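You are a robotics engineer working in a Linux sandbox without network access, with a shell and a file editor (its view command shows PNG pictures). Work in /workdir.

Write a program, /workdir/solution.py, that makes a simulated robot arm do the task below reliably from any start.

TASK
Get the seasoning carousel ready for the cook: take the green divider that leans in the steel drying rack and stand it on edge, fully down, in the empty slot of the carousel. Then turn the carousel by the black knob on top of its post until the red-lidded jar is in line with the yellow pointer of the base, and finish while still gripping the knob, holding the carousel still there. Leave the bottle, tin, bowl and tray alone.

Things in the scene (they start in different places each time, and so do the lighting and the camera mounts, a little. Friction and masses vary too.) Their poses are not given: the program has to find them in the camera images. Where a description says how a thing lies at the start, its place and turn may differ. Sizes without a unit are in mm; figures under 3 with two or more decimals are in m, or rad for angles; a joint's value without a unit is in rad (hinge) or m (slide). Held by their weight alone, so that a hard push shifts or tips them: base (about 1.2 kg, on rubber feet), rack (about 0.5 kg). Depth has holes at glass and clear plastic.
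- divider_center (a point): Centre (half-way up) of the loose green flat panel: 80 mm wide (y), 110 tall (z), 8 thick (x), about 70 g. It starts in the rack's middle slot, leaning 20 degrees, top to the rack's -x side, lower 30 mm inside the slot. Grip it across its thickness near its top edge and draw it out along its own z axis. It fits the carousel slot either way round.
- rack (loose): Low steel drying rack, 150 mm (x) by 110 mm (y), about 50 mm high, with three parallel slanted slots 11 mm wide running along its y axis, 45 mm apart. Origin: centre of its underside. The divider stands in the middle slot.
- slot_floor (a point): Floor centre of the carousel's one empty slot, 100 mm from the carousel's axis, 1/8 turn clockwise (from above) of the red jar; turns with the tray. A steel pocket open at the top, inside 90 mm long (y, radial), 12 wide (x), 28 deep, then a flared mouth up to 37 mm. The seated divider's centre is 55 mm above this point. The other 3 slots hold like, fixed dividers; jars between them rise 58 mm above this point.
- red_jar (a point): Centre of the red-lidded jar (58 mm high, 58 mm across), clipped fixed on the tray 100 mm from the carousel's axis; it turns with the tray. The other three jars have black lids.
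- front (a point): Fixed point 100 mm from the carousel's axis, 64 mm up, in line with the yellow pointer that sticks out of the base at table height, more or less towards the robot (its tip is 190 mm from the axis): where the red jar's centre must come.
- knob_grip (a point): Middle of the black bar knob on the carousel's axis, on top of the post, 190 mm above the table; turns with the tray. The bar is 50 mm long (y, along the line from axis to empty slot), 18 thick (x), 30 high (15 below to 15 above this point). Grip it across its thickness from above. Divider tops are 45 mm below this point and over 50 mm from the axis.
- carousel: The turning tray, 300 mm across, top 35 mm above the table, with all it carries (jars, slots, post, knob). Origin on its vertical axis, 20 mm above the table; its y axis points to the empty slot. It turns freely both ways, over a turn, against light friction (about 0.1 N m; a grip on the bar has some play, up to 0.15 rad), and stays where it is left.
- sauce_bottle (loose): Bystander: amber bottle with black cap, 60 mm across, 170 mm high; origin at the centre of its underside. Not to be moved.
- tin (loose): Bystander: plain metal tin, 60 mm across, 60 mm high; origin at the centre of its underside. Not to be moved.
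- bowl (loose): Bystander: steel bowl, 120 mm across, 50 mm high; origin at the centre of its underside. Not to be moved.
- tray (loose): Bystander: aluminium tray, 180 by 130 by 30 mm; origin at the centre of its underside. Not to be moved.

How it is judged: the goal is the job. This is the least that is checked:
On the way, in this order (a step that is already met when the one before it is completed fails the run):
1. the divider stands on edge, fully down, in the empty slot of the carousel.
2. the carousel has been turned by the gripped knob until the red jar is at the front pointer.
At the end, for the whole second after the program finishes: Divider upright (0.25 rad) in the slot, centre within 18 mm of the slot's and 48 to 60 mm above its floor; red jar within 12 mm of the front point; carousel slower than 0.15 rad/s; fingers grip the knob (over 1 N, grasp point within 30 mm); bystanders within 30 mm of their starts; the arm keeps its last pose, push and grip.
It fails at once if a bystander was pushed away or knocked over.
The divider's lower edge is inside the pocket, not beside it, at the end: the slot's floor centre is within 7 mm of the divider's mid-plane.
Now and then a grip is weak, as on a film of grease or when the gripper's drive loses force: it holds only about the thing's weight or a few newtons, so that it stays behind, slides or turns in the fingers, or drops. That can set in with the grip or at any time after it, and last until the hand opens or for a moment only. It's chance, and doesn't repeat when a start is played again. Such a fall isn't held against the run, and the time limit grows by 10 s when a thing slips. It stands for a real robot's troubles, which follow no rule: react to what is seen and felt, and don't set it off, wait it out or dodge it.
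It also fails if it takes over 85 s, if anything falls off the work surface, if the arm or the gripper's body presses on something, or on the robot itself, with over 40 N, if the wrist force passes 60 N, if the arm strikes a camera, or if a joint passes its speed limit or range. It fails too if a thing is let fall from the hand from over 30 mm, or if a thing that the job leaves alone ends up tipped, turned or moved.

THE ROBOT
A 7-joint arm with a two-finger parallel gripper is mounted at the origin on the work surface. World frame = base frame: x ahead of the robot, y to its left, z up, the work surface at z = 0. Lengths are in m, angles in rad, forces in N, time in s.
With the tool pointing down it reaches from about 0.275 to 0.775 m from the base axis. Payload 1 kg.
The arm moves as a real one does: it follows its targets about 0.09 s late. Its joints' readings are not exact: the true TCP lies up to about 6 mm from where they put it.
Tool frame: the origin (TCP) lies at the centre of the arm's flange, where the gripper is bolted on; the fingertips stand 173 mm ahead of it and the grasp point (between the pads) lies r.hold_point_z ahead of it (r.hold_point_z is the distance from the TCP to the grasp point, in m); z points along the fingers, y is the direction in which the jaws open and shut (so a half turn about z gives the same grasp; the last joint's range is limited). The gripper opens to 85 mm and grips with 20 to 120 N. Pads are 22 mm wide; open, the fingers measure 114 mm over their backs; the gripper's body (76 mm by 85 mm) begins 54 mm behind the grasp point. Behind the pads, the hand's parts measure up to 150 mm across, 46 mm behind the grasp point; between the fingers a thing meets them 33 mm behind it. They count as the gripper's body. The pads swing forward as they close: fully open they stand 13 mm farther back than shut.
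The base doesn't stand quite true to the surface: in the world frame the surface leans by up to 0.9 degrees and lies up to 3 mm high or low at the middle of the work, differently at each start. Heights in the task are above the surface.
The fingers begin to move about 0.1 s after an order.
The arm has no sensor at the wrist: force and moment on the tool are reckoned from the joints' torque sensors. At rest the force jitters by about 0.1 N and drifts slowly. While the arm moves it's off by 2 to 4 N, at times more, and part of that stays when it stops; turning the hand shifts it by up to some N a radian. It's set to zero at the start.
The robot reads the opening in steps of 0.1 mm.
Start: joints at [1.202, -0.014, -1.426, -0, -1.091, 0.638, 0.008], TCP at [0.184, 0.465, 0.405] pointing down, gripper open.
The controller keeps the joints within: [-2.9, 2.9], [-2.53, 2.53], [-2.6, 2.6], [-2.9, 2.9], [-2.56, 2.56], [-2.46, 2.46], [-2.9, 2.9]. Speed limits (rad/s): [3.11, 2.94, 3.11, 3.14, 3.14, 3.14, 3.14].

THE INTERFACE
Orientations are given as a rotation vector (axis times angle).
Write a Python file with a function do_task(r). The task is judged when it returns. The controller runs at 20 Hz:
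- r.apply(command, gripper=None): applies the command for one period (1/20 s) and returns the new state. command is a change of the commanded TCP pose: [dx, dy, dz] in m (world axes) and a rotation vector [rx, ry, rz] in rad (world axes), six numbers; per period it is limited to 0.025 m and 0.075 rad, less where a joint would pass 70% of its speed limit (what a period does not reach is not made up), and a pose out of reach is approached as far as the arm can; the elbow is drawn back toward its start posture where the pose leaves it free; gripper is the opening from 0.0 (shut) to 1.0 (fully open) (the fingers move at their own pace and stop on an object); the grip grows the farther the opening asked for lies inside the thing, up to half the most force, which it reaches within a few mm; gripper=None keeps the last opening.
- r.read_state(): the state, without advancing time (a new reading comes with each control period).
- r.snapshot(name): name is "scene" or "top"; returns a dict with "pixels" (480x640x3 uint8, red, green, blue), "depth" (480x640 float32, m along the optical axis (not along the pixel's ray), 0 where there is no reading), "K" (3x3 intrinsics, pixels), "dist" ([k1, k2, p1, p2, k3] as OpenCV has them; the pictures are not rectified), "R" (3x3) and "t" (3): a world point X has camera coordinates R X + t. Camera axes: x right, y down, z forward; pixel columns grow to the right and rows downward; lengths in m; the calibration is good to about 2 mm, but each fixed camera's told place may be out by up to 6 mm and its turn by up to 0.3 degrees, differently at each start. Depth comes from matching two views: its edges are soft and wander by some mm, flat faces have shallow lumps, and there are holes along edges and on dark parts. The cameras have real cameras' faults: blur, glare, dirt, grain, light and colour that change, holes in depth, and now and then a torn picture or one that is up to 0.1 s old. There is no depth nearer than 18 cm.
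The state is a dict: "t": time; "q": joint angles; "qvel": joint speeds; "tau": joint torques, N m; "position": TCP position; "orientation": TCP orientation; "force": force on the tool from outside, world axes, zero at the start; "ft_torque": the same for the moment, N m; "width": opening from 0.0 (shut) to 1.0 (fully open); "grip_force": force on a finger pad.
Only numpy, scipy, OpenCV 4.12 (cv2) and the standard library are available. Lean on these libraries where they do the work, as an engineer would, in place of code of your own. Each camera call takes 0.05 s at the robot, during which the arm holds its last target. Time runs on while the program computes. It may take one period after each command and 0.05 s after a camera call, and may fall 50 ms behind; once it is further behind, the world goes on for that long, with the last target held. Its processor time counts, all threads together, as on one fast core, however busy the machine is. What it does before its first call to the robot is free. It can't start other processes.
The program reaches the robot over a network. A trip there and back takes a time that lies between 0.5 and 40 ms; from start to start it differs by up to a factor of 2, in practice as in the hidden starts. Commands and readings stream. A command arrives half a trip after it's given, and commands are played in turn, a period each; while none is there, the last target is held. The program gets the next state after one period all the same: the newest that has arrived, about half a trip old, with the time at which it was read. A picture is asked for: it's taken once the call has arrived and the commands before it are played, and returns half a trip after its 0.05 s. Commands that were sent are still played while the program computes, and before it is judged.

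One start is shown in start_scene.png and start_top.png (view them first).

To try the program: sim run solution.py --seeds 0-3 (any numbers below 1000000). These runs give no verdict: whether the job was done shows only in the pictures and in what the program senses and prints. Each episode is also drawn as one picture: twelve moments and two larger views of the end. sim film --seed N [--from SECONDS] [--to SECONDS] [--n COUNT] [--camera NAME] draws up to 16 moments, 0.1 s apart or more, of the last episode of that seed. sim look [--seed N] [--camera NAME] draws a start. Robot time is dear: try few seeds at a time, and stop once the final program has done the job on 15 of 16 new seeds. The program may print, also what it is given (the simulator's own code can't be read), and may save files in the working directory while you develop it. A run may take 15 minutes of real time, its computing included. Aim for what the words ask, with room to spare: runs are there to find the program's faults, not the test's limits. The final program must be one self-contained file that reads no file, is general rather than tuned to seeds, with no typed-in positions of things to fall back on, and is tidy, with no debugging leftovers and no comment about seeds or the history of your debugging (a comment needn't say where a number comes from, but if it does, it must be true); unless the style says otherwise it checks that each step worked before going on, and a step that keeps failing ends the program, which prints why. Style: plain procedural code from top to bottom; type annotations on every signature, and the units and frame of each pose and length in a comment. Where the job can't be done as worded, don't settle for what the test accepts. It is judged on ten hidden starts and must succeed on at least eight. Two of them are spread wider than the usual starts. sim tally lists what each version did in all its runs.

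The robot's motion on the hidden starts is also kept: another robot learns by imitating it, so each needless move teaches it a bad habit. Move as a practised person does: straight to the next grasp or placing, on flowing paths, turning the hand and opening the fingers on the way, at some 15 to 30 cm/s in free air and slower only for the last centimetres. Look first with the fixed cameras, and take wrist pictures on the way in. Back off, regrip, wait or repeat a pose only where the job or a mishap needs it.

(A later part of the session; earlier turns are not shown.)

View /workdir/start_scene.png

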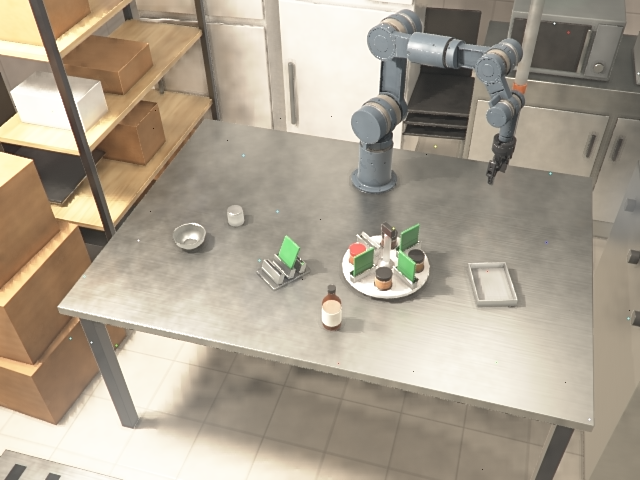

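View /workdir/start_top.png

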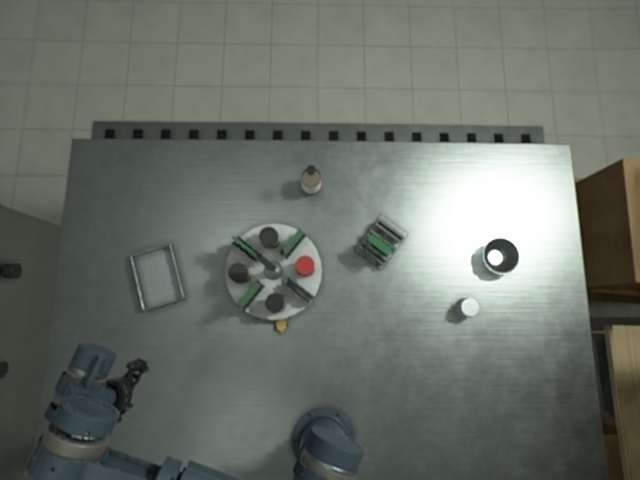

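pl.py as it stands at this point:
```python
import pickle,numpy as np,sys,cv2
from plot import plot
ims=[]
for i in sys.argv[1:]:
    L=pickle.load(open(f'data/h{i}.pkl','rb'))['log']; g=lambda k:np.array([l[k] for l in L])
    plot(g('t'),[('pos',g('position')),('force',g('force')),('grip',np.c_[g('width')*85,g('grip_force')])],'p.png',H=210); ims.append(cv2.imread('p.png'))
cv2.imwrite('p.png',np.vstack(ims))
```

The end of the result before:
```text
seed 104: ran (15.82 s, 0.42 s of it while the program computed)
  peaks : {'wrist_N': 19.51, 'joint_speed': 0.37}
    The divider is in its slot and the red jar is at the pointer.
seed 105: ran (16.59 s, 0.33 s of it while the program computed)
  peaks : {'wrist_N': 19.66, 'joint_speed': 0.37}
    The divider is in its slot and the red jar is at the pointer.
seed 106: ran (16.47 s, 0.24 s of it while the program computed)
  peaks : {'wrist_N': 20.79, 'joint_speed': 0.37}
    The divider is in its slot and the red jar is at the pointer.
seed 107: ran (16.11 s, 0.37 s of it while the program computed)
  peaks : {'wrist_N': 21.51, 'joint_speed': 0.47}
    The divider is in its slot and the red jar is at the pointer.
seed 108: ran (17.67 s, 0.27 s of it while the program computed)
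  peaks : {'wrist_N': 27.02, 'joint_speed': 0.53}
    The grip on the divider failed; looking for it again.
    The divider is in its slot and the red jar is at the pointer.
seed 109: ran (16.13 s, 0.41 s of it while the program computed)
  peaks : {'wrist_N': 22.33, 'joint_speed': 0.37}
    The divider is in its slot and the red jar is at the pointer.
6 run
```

```bash
cd /workdir; sim run solution.py --seeds 110-115 | sed 's/(forces smoothed.*limit)//' | grep -v 'printed:\|drawn'; python3 - <<'E'
import cv2,glob,numpy as np
ims=[]
for s in range(100,116):
    im=cv2.imread(sorted(glob.glob(f'pics/film_*_{s}.png'))[-1])
    a=im[675+150:675+330,150:480]; b=im[675+140:675+300,600+180:600+440]
    t=np.hstack([cv2.resize(a,(513,280),interpolation=cv2.INTER_CUBIC),cv2.resize(b,(455,280),interpolation=cv2.INTER_CUBIC)]); cv2.putText(t,str(s),(5,20),0,.7,(0,255,255),2); ims.append(t)
for k in(0,1): cv2.imwrite('ab'[k]+'.png',np.vstack([np.hstack(ims[k*8+i:k*8+i+2]) for i in range(0,8,2)]))
E
```

View /workdir/a.png

View /workdir/b.png

```text
seed 110: ran (20.12 s, 0.35 s of it while the program computed)
  peaks : {'wrist_N': 26.18, 'joint_speed': 0.4}
    The grip on the divider failed; looking for it again.
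    The divider is in its slot and the red jar is at the pointer.
seed 111: ran (17.26 s, 0.33 s of it while the program computed)
  peaks : {'wrist_N': 26.01, 'joint_speed': 0.37}
    The divider is in its slot and the red jar is at the pointer.
seed 112: ran (16.26 s, 0.37 s of it while the program computed)
  peaks : {'wrist_N': 19.61, 'joint_speed': 0.37}
    The divider is in its slot and the red jar is at the pointer.
seed 113: ran (17.04 s, 0.41 s of it while the program computed)
  peaks : {'wrist_N': 18.3, 'joint_speed': 0.37}
    The divider is in its slot and the red jar is at the pointer.
seed 114: ran (16.87 s, 0.33 s of it while the program computed)
  peaks : {'wrist_N': 24.13, 'joint_speed': 0.38}
    The divider is in its slot and the red jar is at the pointer.
seed 115: ran (15.74 s, 0.28 s of it while the program computed)
  peaks : {'wrist_N': 20.36, 'joint_speed': 0.39}
    The divider is in its slot and the red jar is at the pointer.
6 run
```

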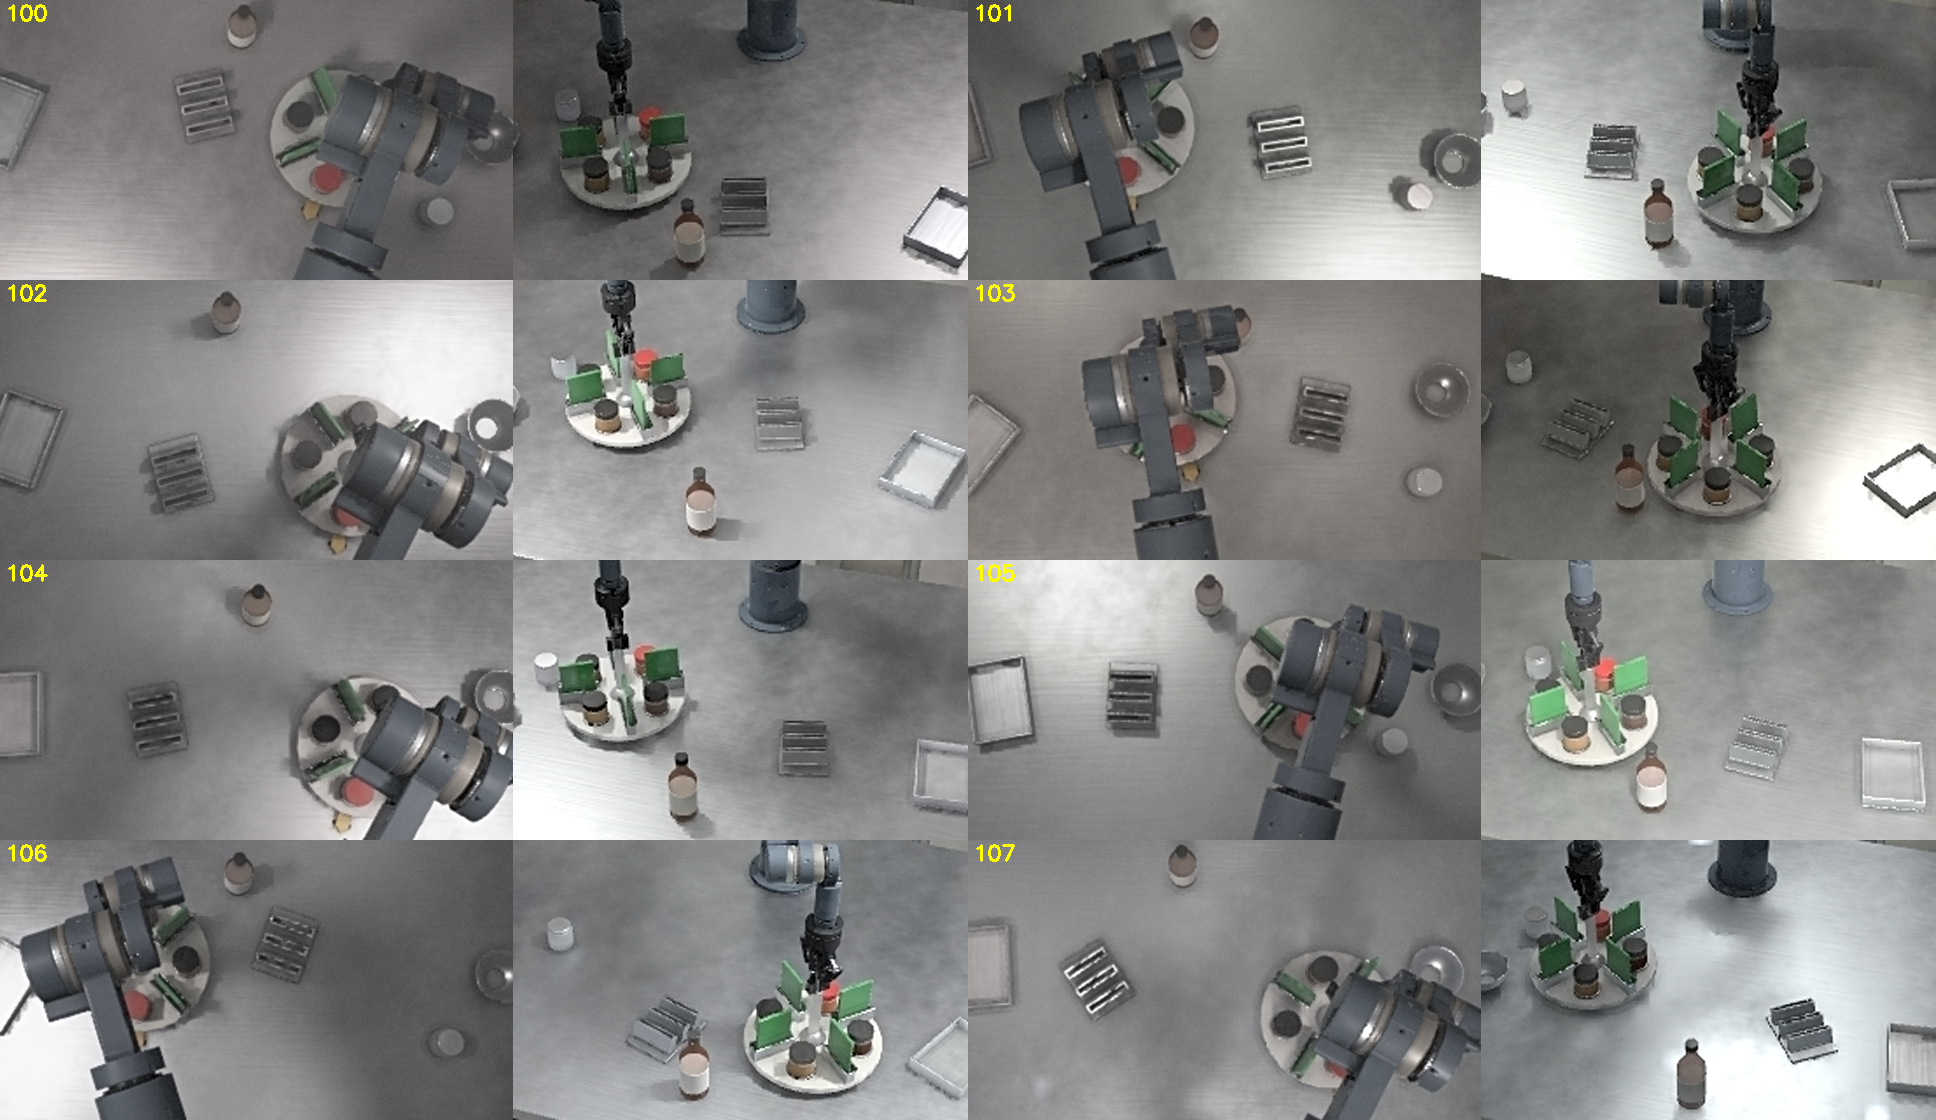

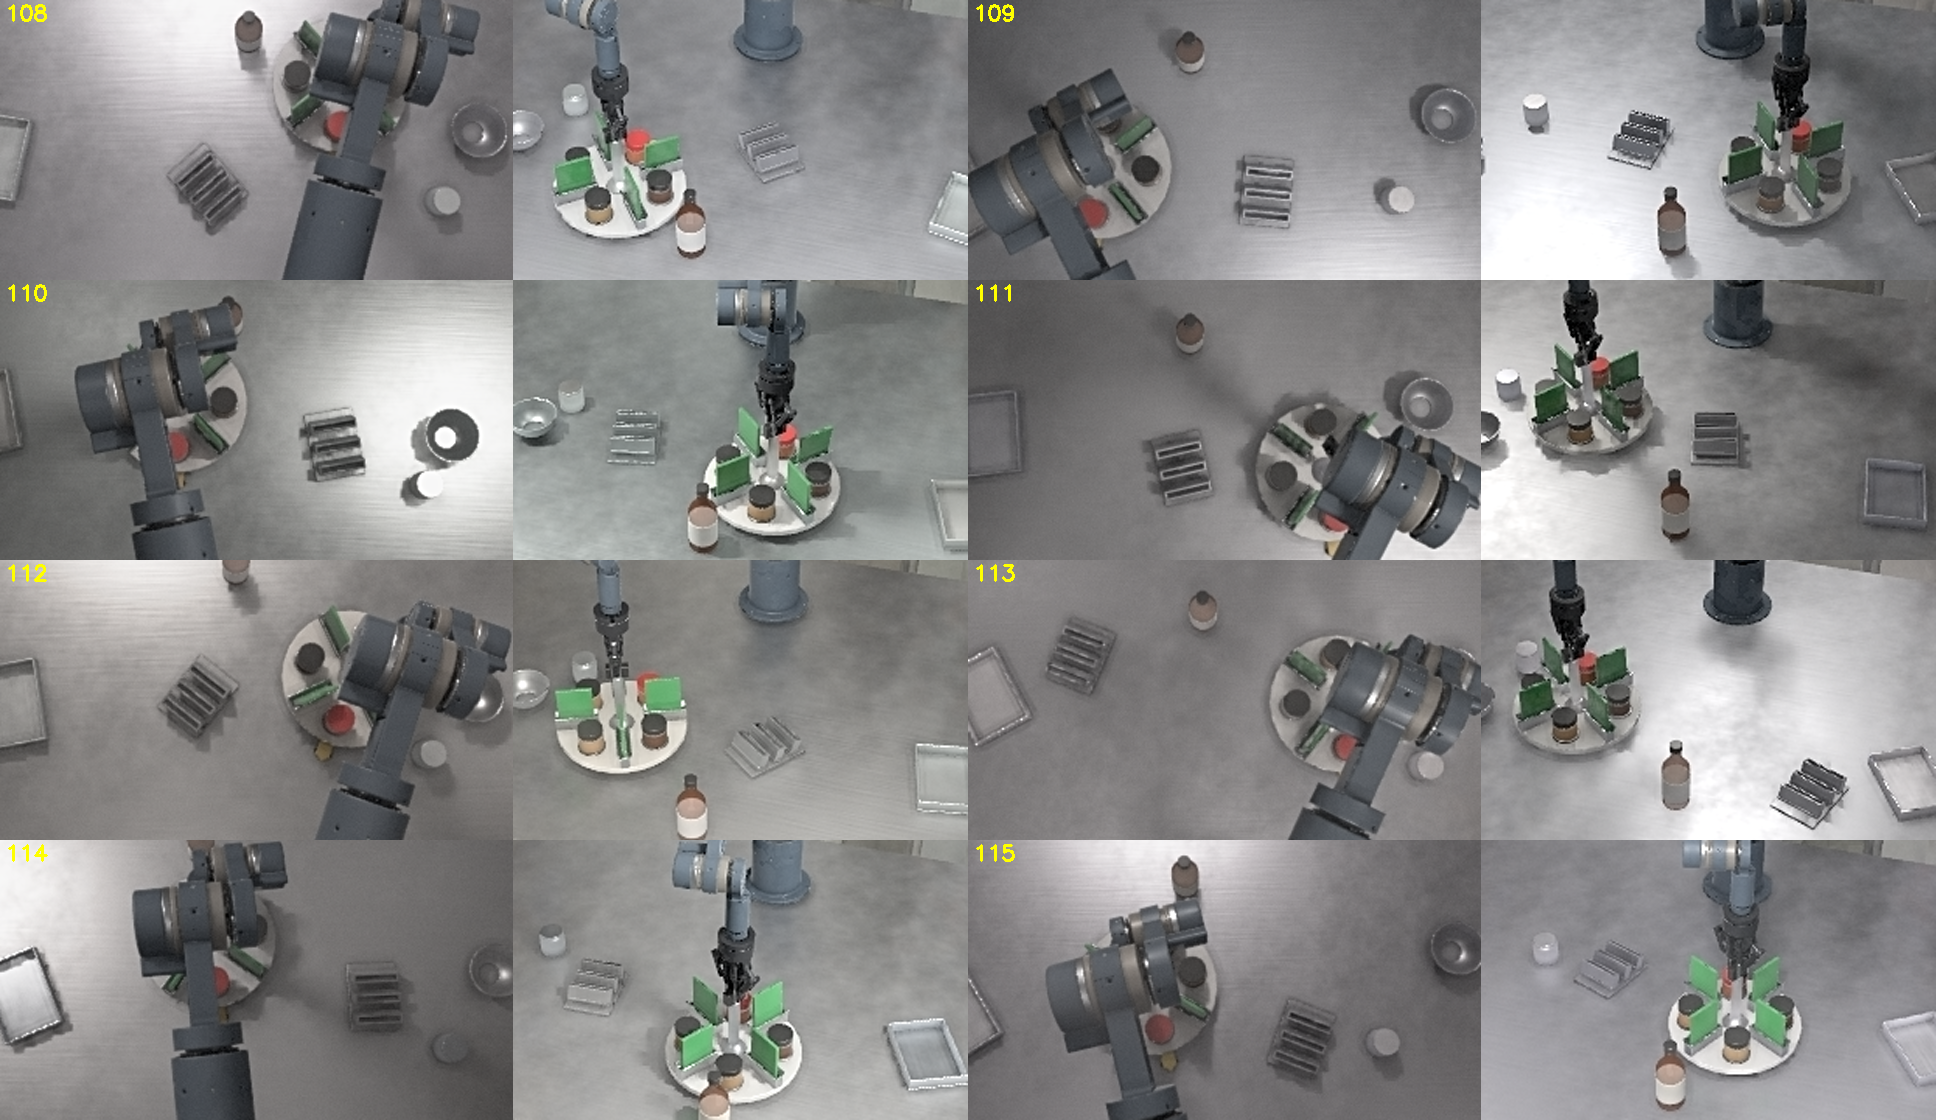

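```bash
cd /workdir; sim film --seed 108 --from 3 --to 8.5 --n 12 --camera scene; sim film --seed 110 --from 4 --to 9.5 --n 12 --camera scene; sim tally | tail -8; python3 - <<'E'
import cv2,glob,numpy as np
ims=[cv2.imread(sorted(glob.glob(f'pics/part_*_{s}.png'))[-1]) for s in(108,110)]; print(ims[0].shape)
cv2.imwrite('a.png',np.vstack(ims))
E
```

View /workdir/a.png

```text
picture: /workdir/pics/part_1_108.png
picture: /workdir/pics/part_2_110.png
version 4, exp.py: 3 runs, on seeds 8-10; peak wrist force 34 N, highest fall 0 mm, largest shift of a thing to be left alone 6 mm
version 5, exp.py: 6 runs, on seeds 0-5; peak wrist force 22 N, highest fall 0 mm, largest shift of a thing to be left alone 9 mm
version 6, exp.py: 1 runs, on seeds 2; peak wrist force 23 N, highest fall 0 mm, largest shift of a thing to be left alone 3 mm
version 7, exp.py: 5 runs, on seeds 2,4,6-7,11; peak wrist force 28 N, highest fall 0 mm, largest shift of a thing to be left alone 8 mm
version 8, exp.py: 1 runs, on seeds 20; peak wrist force 22 N, highest fall 5 mm, largest shift of a thing to be left alone 9 mm
version 9, exp.py: 1 runs, on seeds 21; peak wrist force 17 N, highest fall 9 mm, largest shift of a thing to be left alone 3 mm
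version 10, exp.py: 6 runs, on seeds 22-27; peak wrist force 23 N, highest fall 0 mm, largest shift of a thing to be left alone 9 mm
version 11, solution.py as it stands: 16 runs, on seeds 100-115; peak wrist force 27 N, highest fall 0 mm, largest shift of a thing to be left alone 11 mm
(675, 1200, 3)
```

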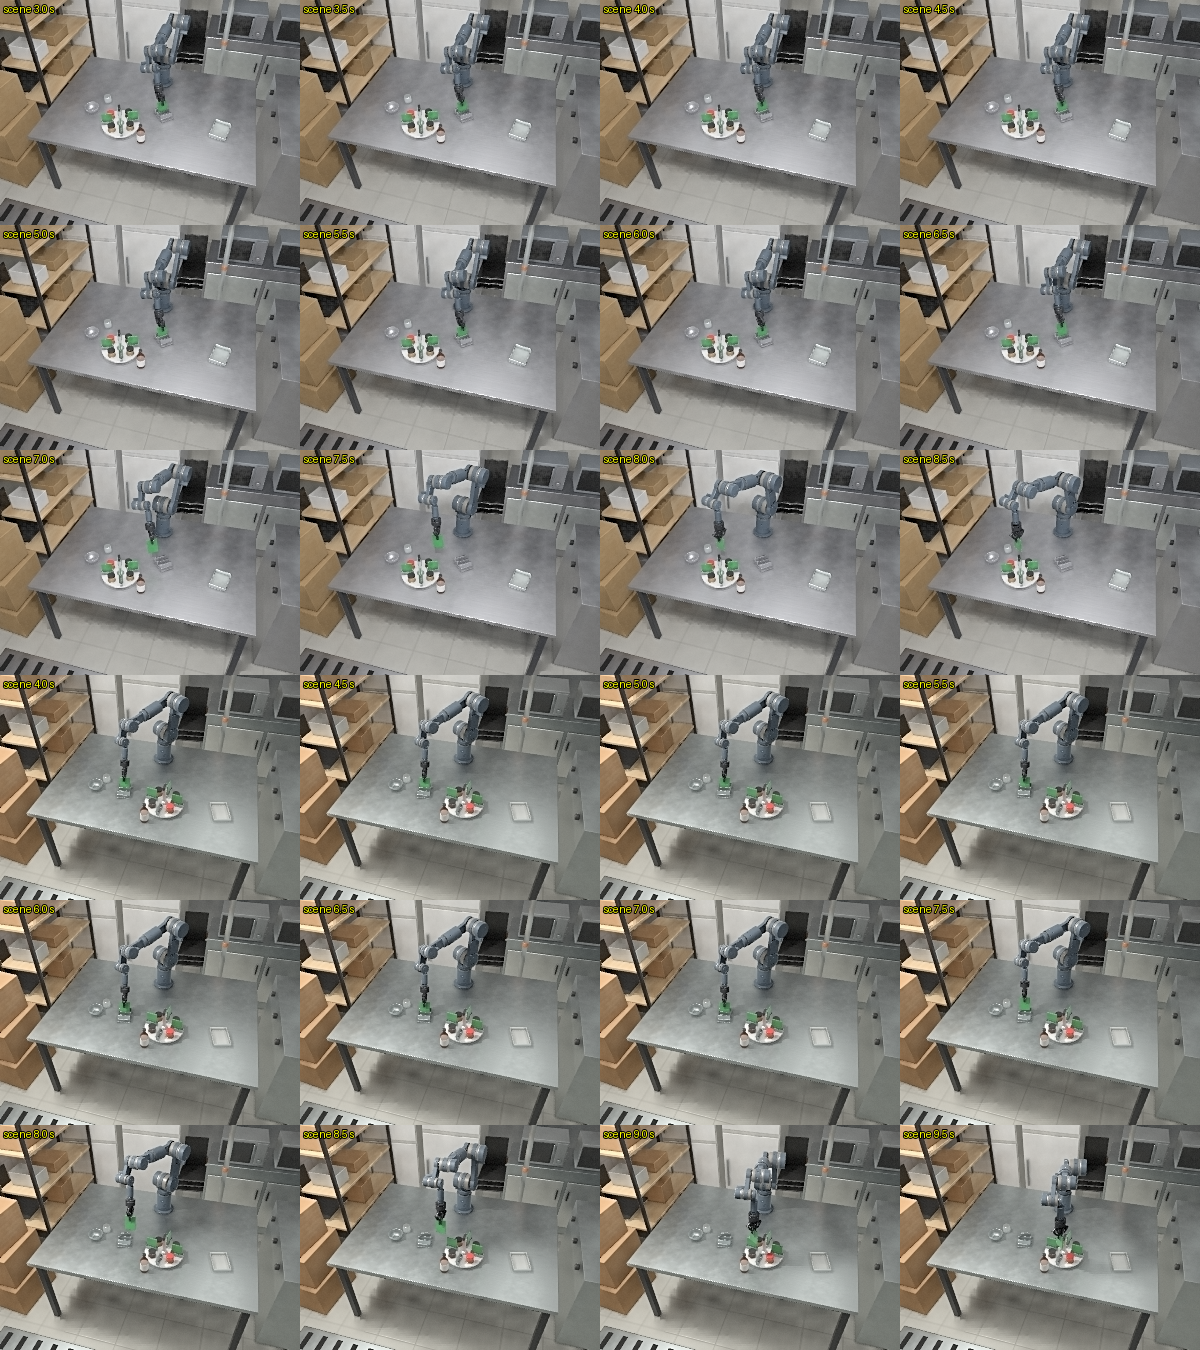

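```bash
cd /workdir; for s in $(seq 100 115); do sim look --seed $s --camera top; done | tail -2; ls pics | grep -i -v 'film\|part' | head -3; python3 - <<'E'
import cv2,glob,numpy as np
ims=[]
for s in range(100,116):
    e=cv2.imread(sorted(glob.glob(f'pics/film_*_{s}.png'))[-1])[675:,:600]
    f=[p for p in glob.glob(f'pics/*{s}*.png') if 'film' not in p and 'part' not in p][0]
    a=cv2.resize(cv2.imread(f),(600,450),interpolation=cv2.INTER_AREA)
    n=lambda x:(lambda g:np.clip(128+110*(g-cv2.GaussianBlur(g,(0,0),8))/(cv2.GaussianBlur(g,(0,0),8)+10)*2,0,255))(cv2.cvtColor(x,6).astype(np.float32))
    t=np.dstack([n(e),n(e),n(a)]).astype(np.uint8)[140:330,110:500]; t=cv2.resize(t,None,fx=1.25,fy=1.25,interpolation=cv2.INTER_CUBIC); cv2.putText(t,str(s),(5,20),0,.7,(0,255,255),2); ims.append(t)
cv2.imwrite('a.png',np.vstack([np.hstack(ims[i:i+4]) for i in range(0,16,4)]))
E
```

View /workdir/a.png

```text
picture: /workdir/pics/look_15.png
picture: /workdir/pics/look_16.png
look_1.png
look_10.png
look_11.png
Traceback (most recent call last):
  File "<stdin>", line 5, in <module>
IndexError: list index out of range
```

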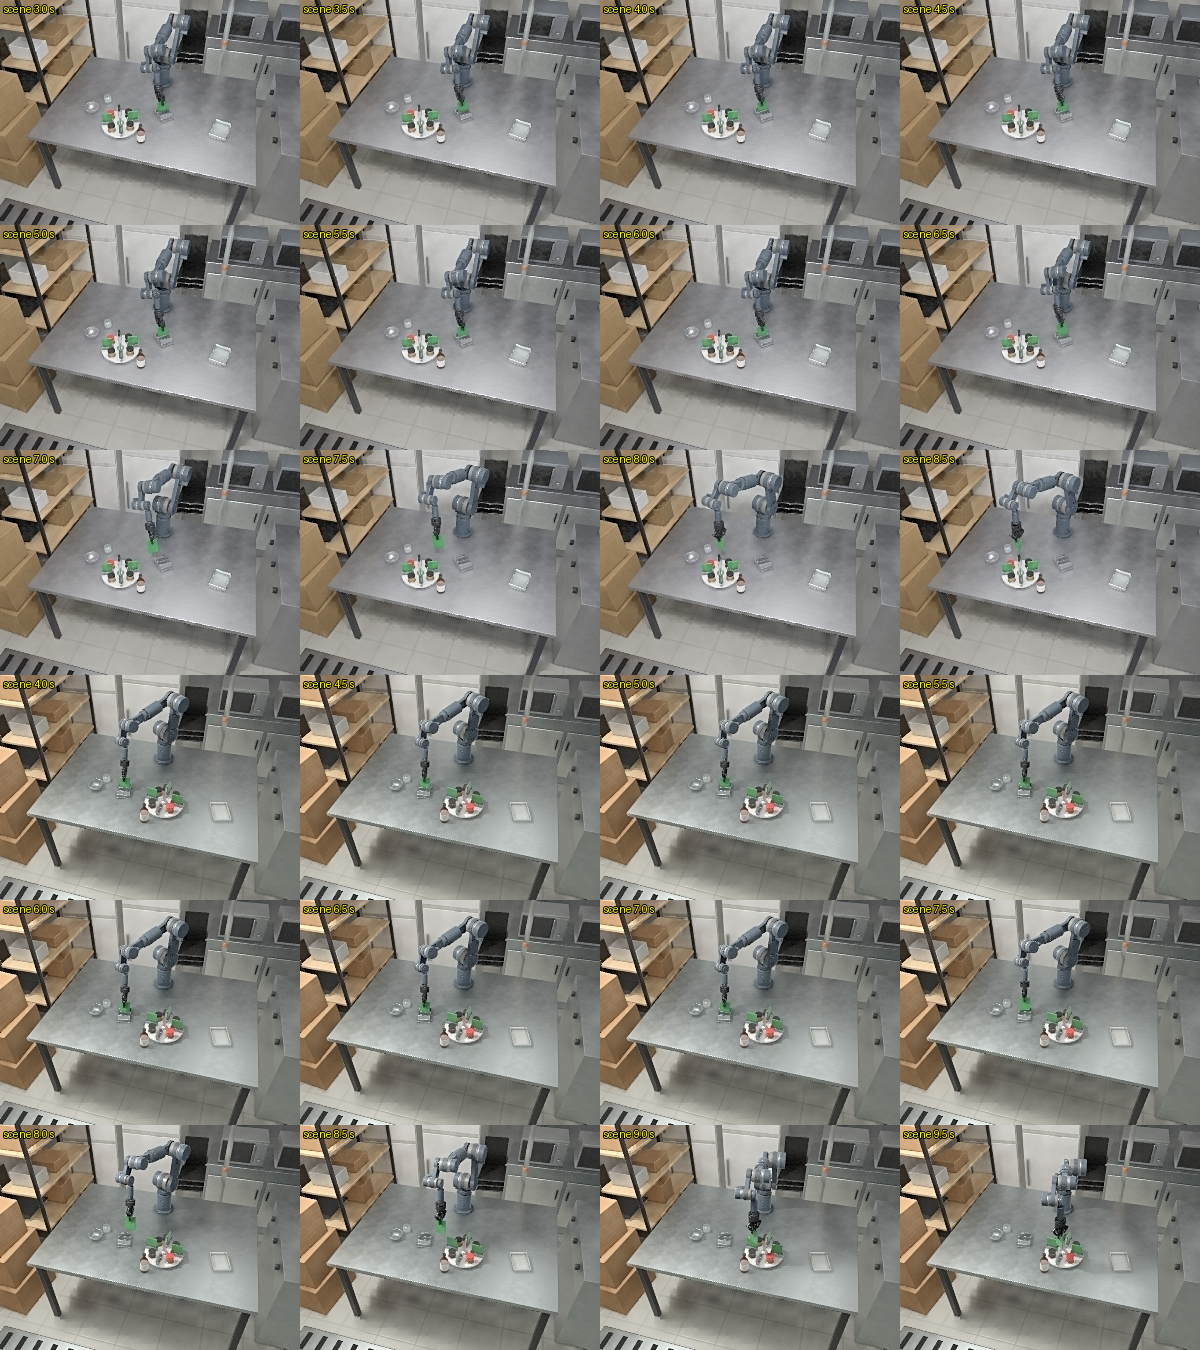

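```bash
cd /workdir; cat > cmp.py <<'E'
import cv2,glob,numpy as np,sys
ims=[]; s0,l0,N=map(int,sys.argv[1:])
for k in range(N):
    s=s0+k
    e=cv2.imread(sorted(glob.glob(f'pics/film_*_{s}.png'))[-1])[675:,:600]
    a=cv2.resize(cv2.imread(f'pics/look_{l0+k}.png'),(600,450),interpolation=cv2.INTER_AREA)
    n=lambda x:(lambda g:np.clip(128+110*(g-cv2.GaussianBlur(g,(0,0),8))/(cv2.GaussianBlur(g,(0,0),8)+10)*2,0,255))(cv2.cvtColor(x,6).astype(np.float32))
    t=np.dstack([n(e),n(e),n(a)]).astype(np.uint8)[140:330,110:500]; t=cv2.resize(t,None,fx=1.25,fy=1.25,interpolation=cv2.INTER_CUBIC); cv2.putText(t,str(s),(5,20),0,.7,(0,255,255),2); ims.append(t)
cv2.imwrite('a.png',np.vstack([np.hstack(ims[i:i+4]) for i in range(0,N,4)]))
E
python3 cmp.py 100 1 16; python3 - <<'E'
import pickle,numpy as np,solution as S,t3
S.fit_model=t3._f
for i in list(range(10,23)):
    H=pickle.load(open(f'data/h{i}.pkl','rb')); pics=H['pics']; r=t3.Fake({'top':[p[2] for p in pics[:3]],'scene':[p[2] for p in pics[3:6]]},pics[0][1]); arm=S.Arm(r,r.st,np.zeros(6)); sc,top,side=S.survey(arm); pl=S.find_racked(sc,top,side)
    name,n,(off,hold,tg,a)=H['calls'][0]; r.D={'scene':[p[2] for p in pics[n:n+3]]}; r.st=pics[n+1][1]; arm.target=tg; arm.hold=hold; arm.offset=off; S.measure_grasp(arm,sc)
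    F=S.upright(sc.table,pl); loc=lambda P:S.transform(np.linalg.inv(F)@P,(0,0,-.04))
    nn=S.racked_frame(sc.table,pl)[:3,0]
    print(i,'shift',(loc(S.seen_hand(arm)@S.panel_in_hand(arm.hold))-loc(S.racked_frame(sc.table,pl)))*1e3,'d.n %.1f lag.n %.1f'%((arm.offset-off)@nn*1e3,(S.read_pose(arm)-tg)[:3]@nn*1e3),(S.read_pose(arm)-tg)*1e3,r.st['force'],sc.scene_shift*1e3)
E
```

View /workdir/a.png

```text
10 shift [-0.3  0.1  0.4] d.n -0.1 lag.n 0.3 [ 0.3  0.5  0.6  1.8 -1.5  0.8] [ 0.6 -2.3  1.9] [-1.6  6.8 -0.2]
11 shift [-1.8  0.2  0.5] d.n -4.2 lag.n 2.5 [ 1.7  0.7  2.   2.6 -5.   0.4] [-3.2 -0.8  5.1] [ 3.2 -5.6 -1.8]
12 shift [-3.2 -0.2  0.5] d.n -4.2 lag.n 1.4 [ 0.8 -0.1  1.4  0.  -2.7  0.2] [-2.8  0.8  7.9] [-5.2  6.6  3.5]
13 shift [-1.4  2.2  0.3] d.n -3.9 lag.n 2.5 [ 2.1  0.6  2.   2.7 -6.5  1.9] [1.7 2.1 1.5] [-10.3  -5.2  13.2]
14 shift [-1.4  2.3  0.4] d.n -4.2 lag.n 3.2 [ 3.   0.4  2.   1.6 -8.2  3. ] [-4.7  1.4 22.8] [ -1.3 -13.4   5.1]
15 shift [ 1.5 -1.   0.4] d.n -2.3 lag.n 3.5 [ 2.9 -0.1  2.5 -0.3 -8.5 -1.5] [-2.3 -1.   6. ] [ 4.3  4.8 -5.7]
16 shift [ 1.6 -0.7  0.5] d.n 0.6 lag.n 0.6 [ 0.4  0.1  0.8  0.8 -1.7  0.2] [0.7 0.6 0.8] [ 4.8 -1.8 -4.7]
17 shift [ 0.  -1.9  0.6] d.n -3.8 lag.n 3.8 [ 3.   0.5  2.6  1.7 -9.1 -1. ] [-4.9  0.5 15.5] [-0.3  1.9 -0.3]
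18 shift [-3.9 -0.3  0.2] d.n -7.4 lag.n 4.0 [  3.4  -0.5   3.2  -1.3 -10.2   1. ] [-3.6  2.2  5.4] [ 3.9 -6.9 -2. ]
19 shift [-0.6  0.6  0.7] d.n -3.9 lag.n 3.4 [ 2.5 -1.1  2.5 -3.2 -7.4 -0.9] [-2.6  0.7 15.1] [-5.9  3.   5.4]
20 shift [2.5 0.2 0.6] d.n 2.0 lag.n 0.5 [ 0.5  0.4  0.4  1.8 -1.8  0.9] [-1.1  2.   2. ] [ 0.5  8.4 -2.8]
21 shift [7.9 0.9 0.3] d.n 5.7 lag.n 1.6 [ 1.1 -0.6  1.1 -1.2 -4.2 -0.1] [-1.4 -0.   0.5] [ 2.4  8.3 -4.8]
22 shift [2.7 4.5 0.4] d.n -0.6 lag.n 3.1 [ 2.6  0.2  2.7  0.9 -7.9  2.2] [-4.8  3.  20.6] [ 6.4 -1.9 -6.3]
```

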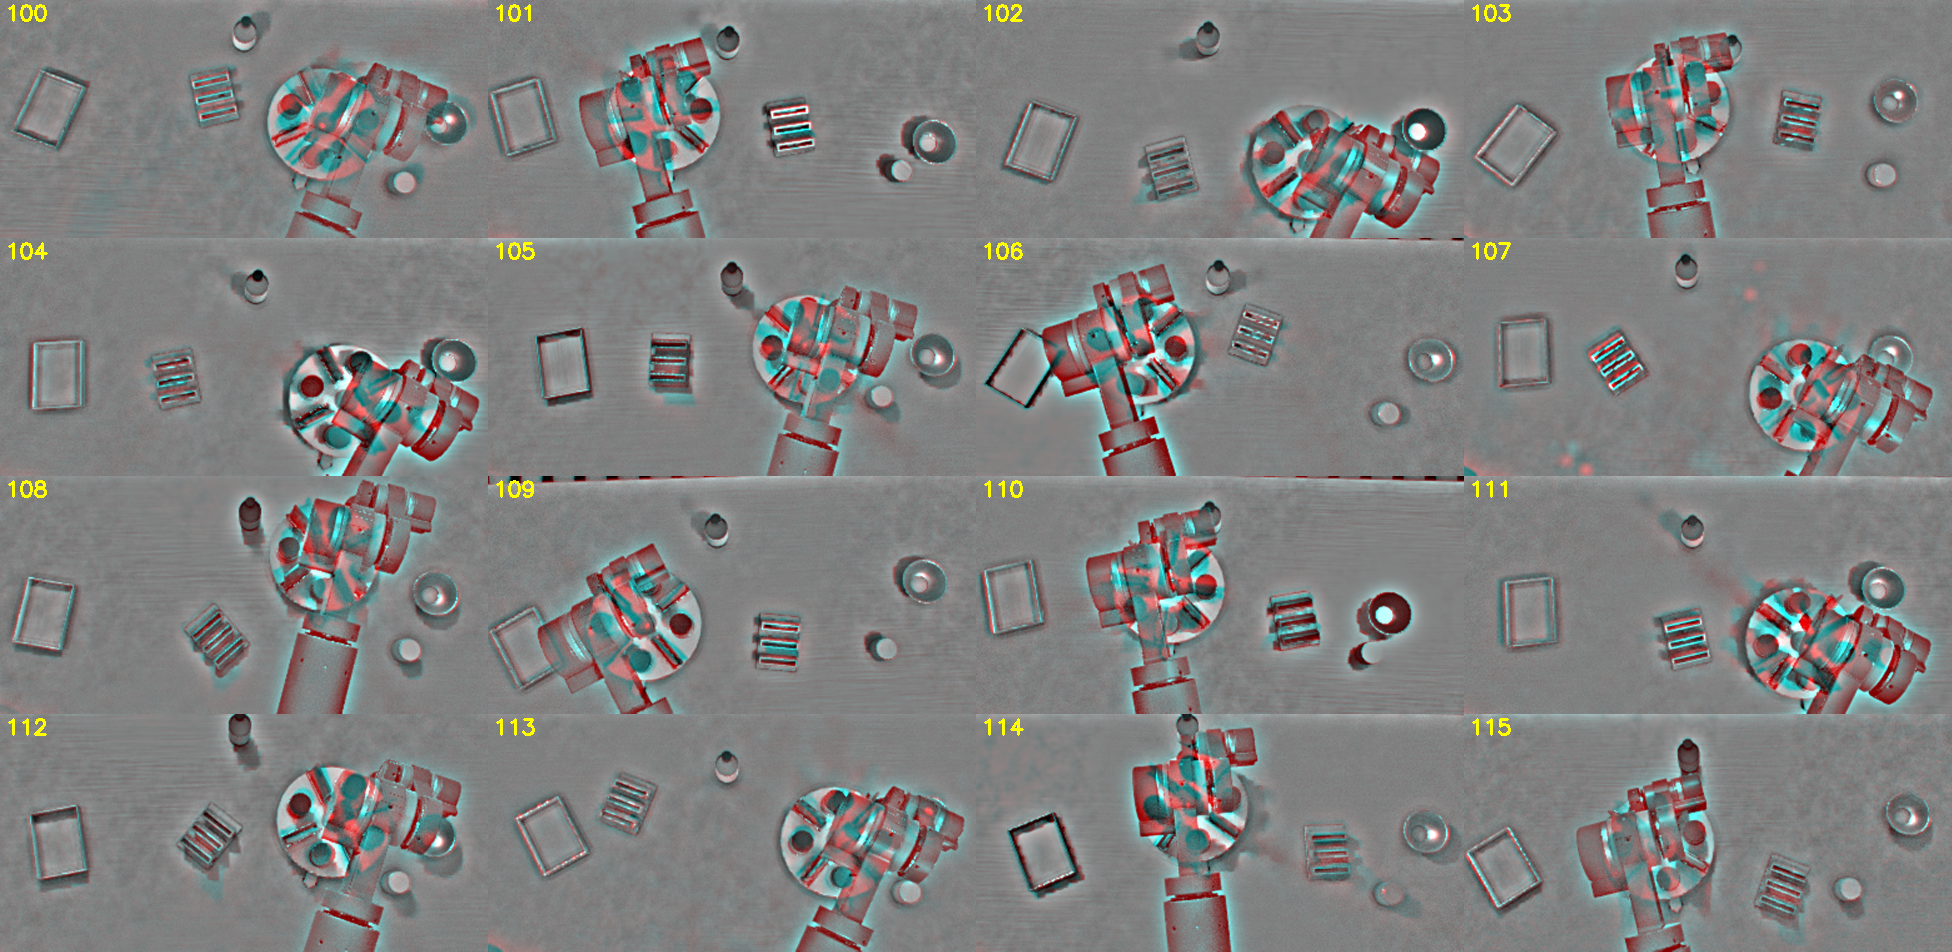

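```bash
cd /workdir; python3 - <<'E'
import ast,re
s=open('solution.py').read(); t=ast.parse(s)
names=[n.name for n in t.body if isinstance(n,(ast.FunctionDef,ast.ClassDef))]+[x.id for n in t.body if isinstance(n,ast.Assign) for g in n.targets for x in ast.walk(g) if isinstance(x,ast.Name)]
print('unused',[n for n in names if len(re.findall(r'\b'+n+r'\b',s))<2])
print('unannotated',[f.name for f in ast.walk(t) if isinstance(f,ast.FunctionDef) and (f.returns is None or any(a.annotation is None for a in f.args.args))])
print(re.findall(r'seed|open\(|pickle',s))
E
rm -rf data exp.py x?.py t?.py __pycache__; sim tally | tail -1
```

```text
unused ['do_task']
unannotated []
[]
version 11, solution.py as it stands: 16 runs, on seeds 100-115; peak wrist force 27 N, highest fall 0 mm, largest shift of a thing to be left alone 11 mm
```

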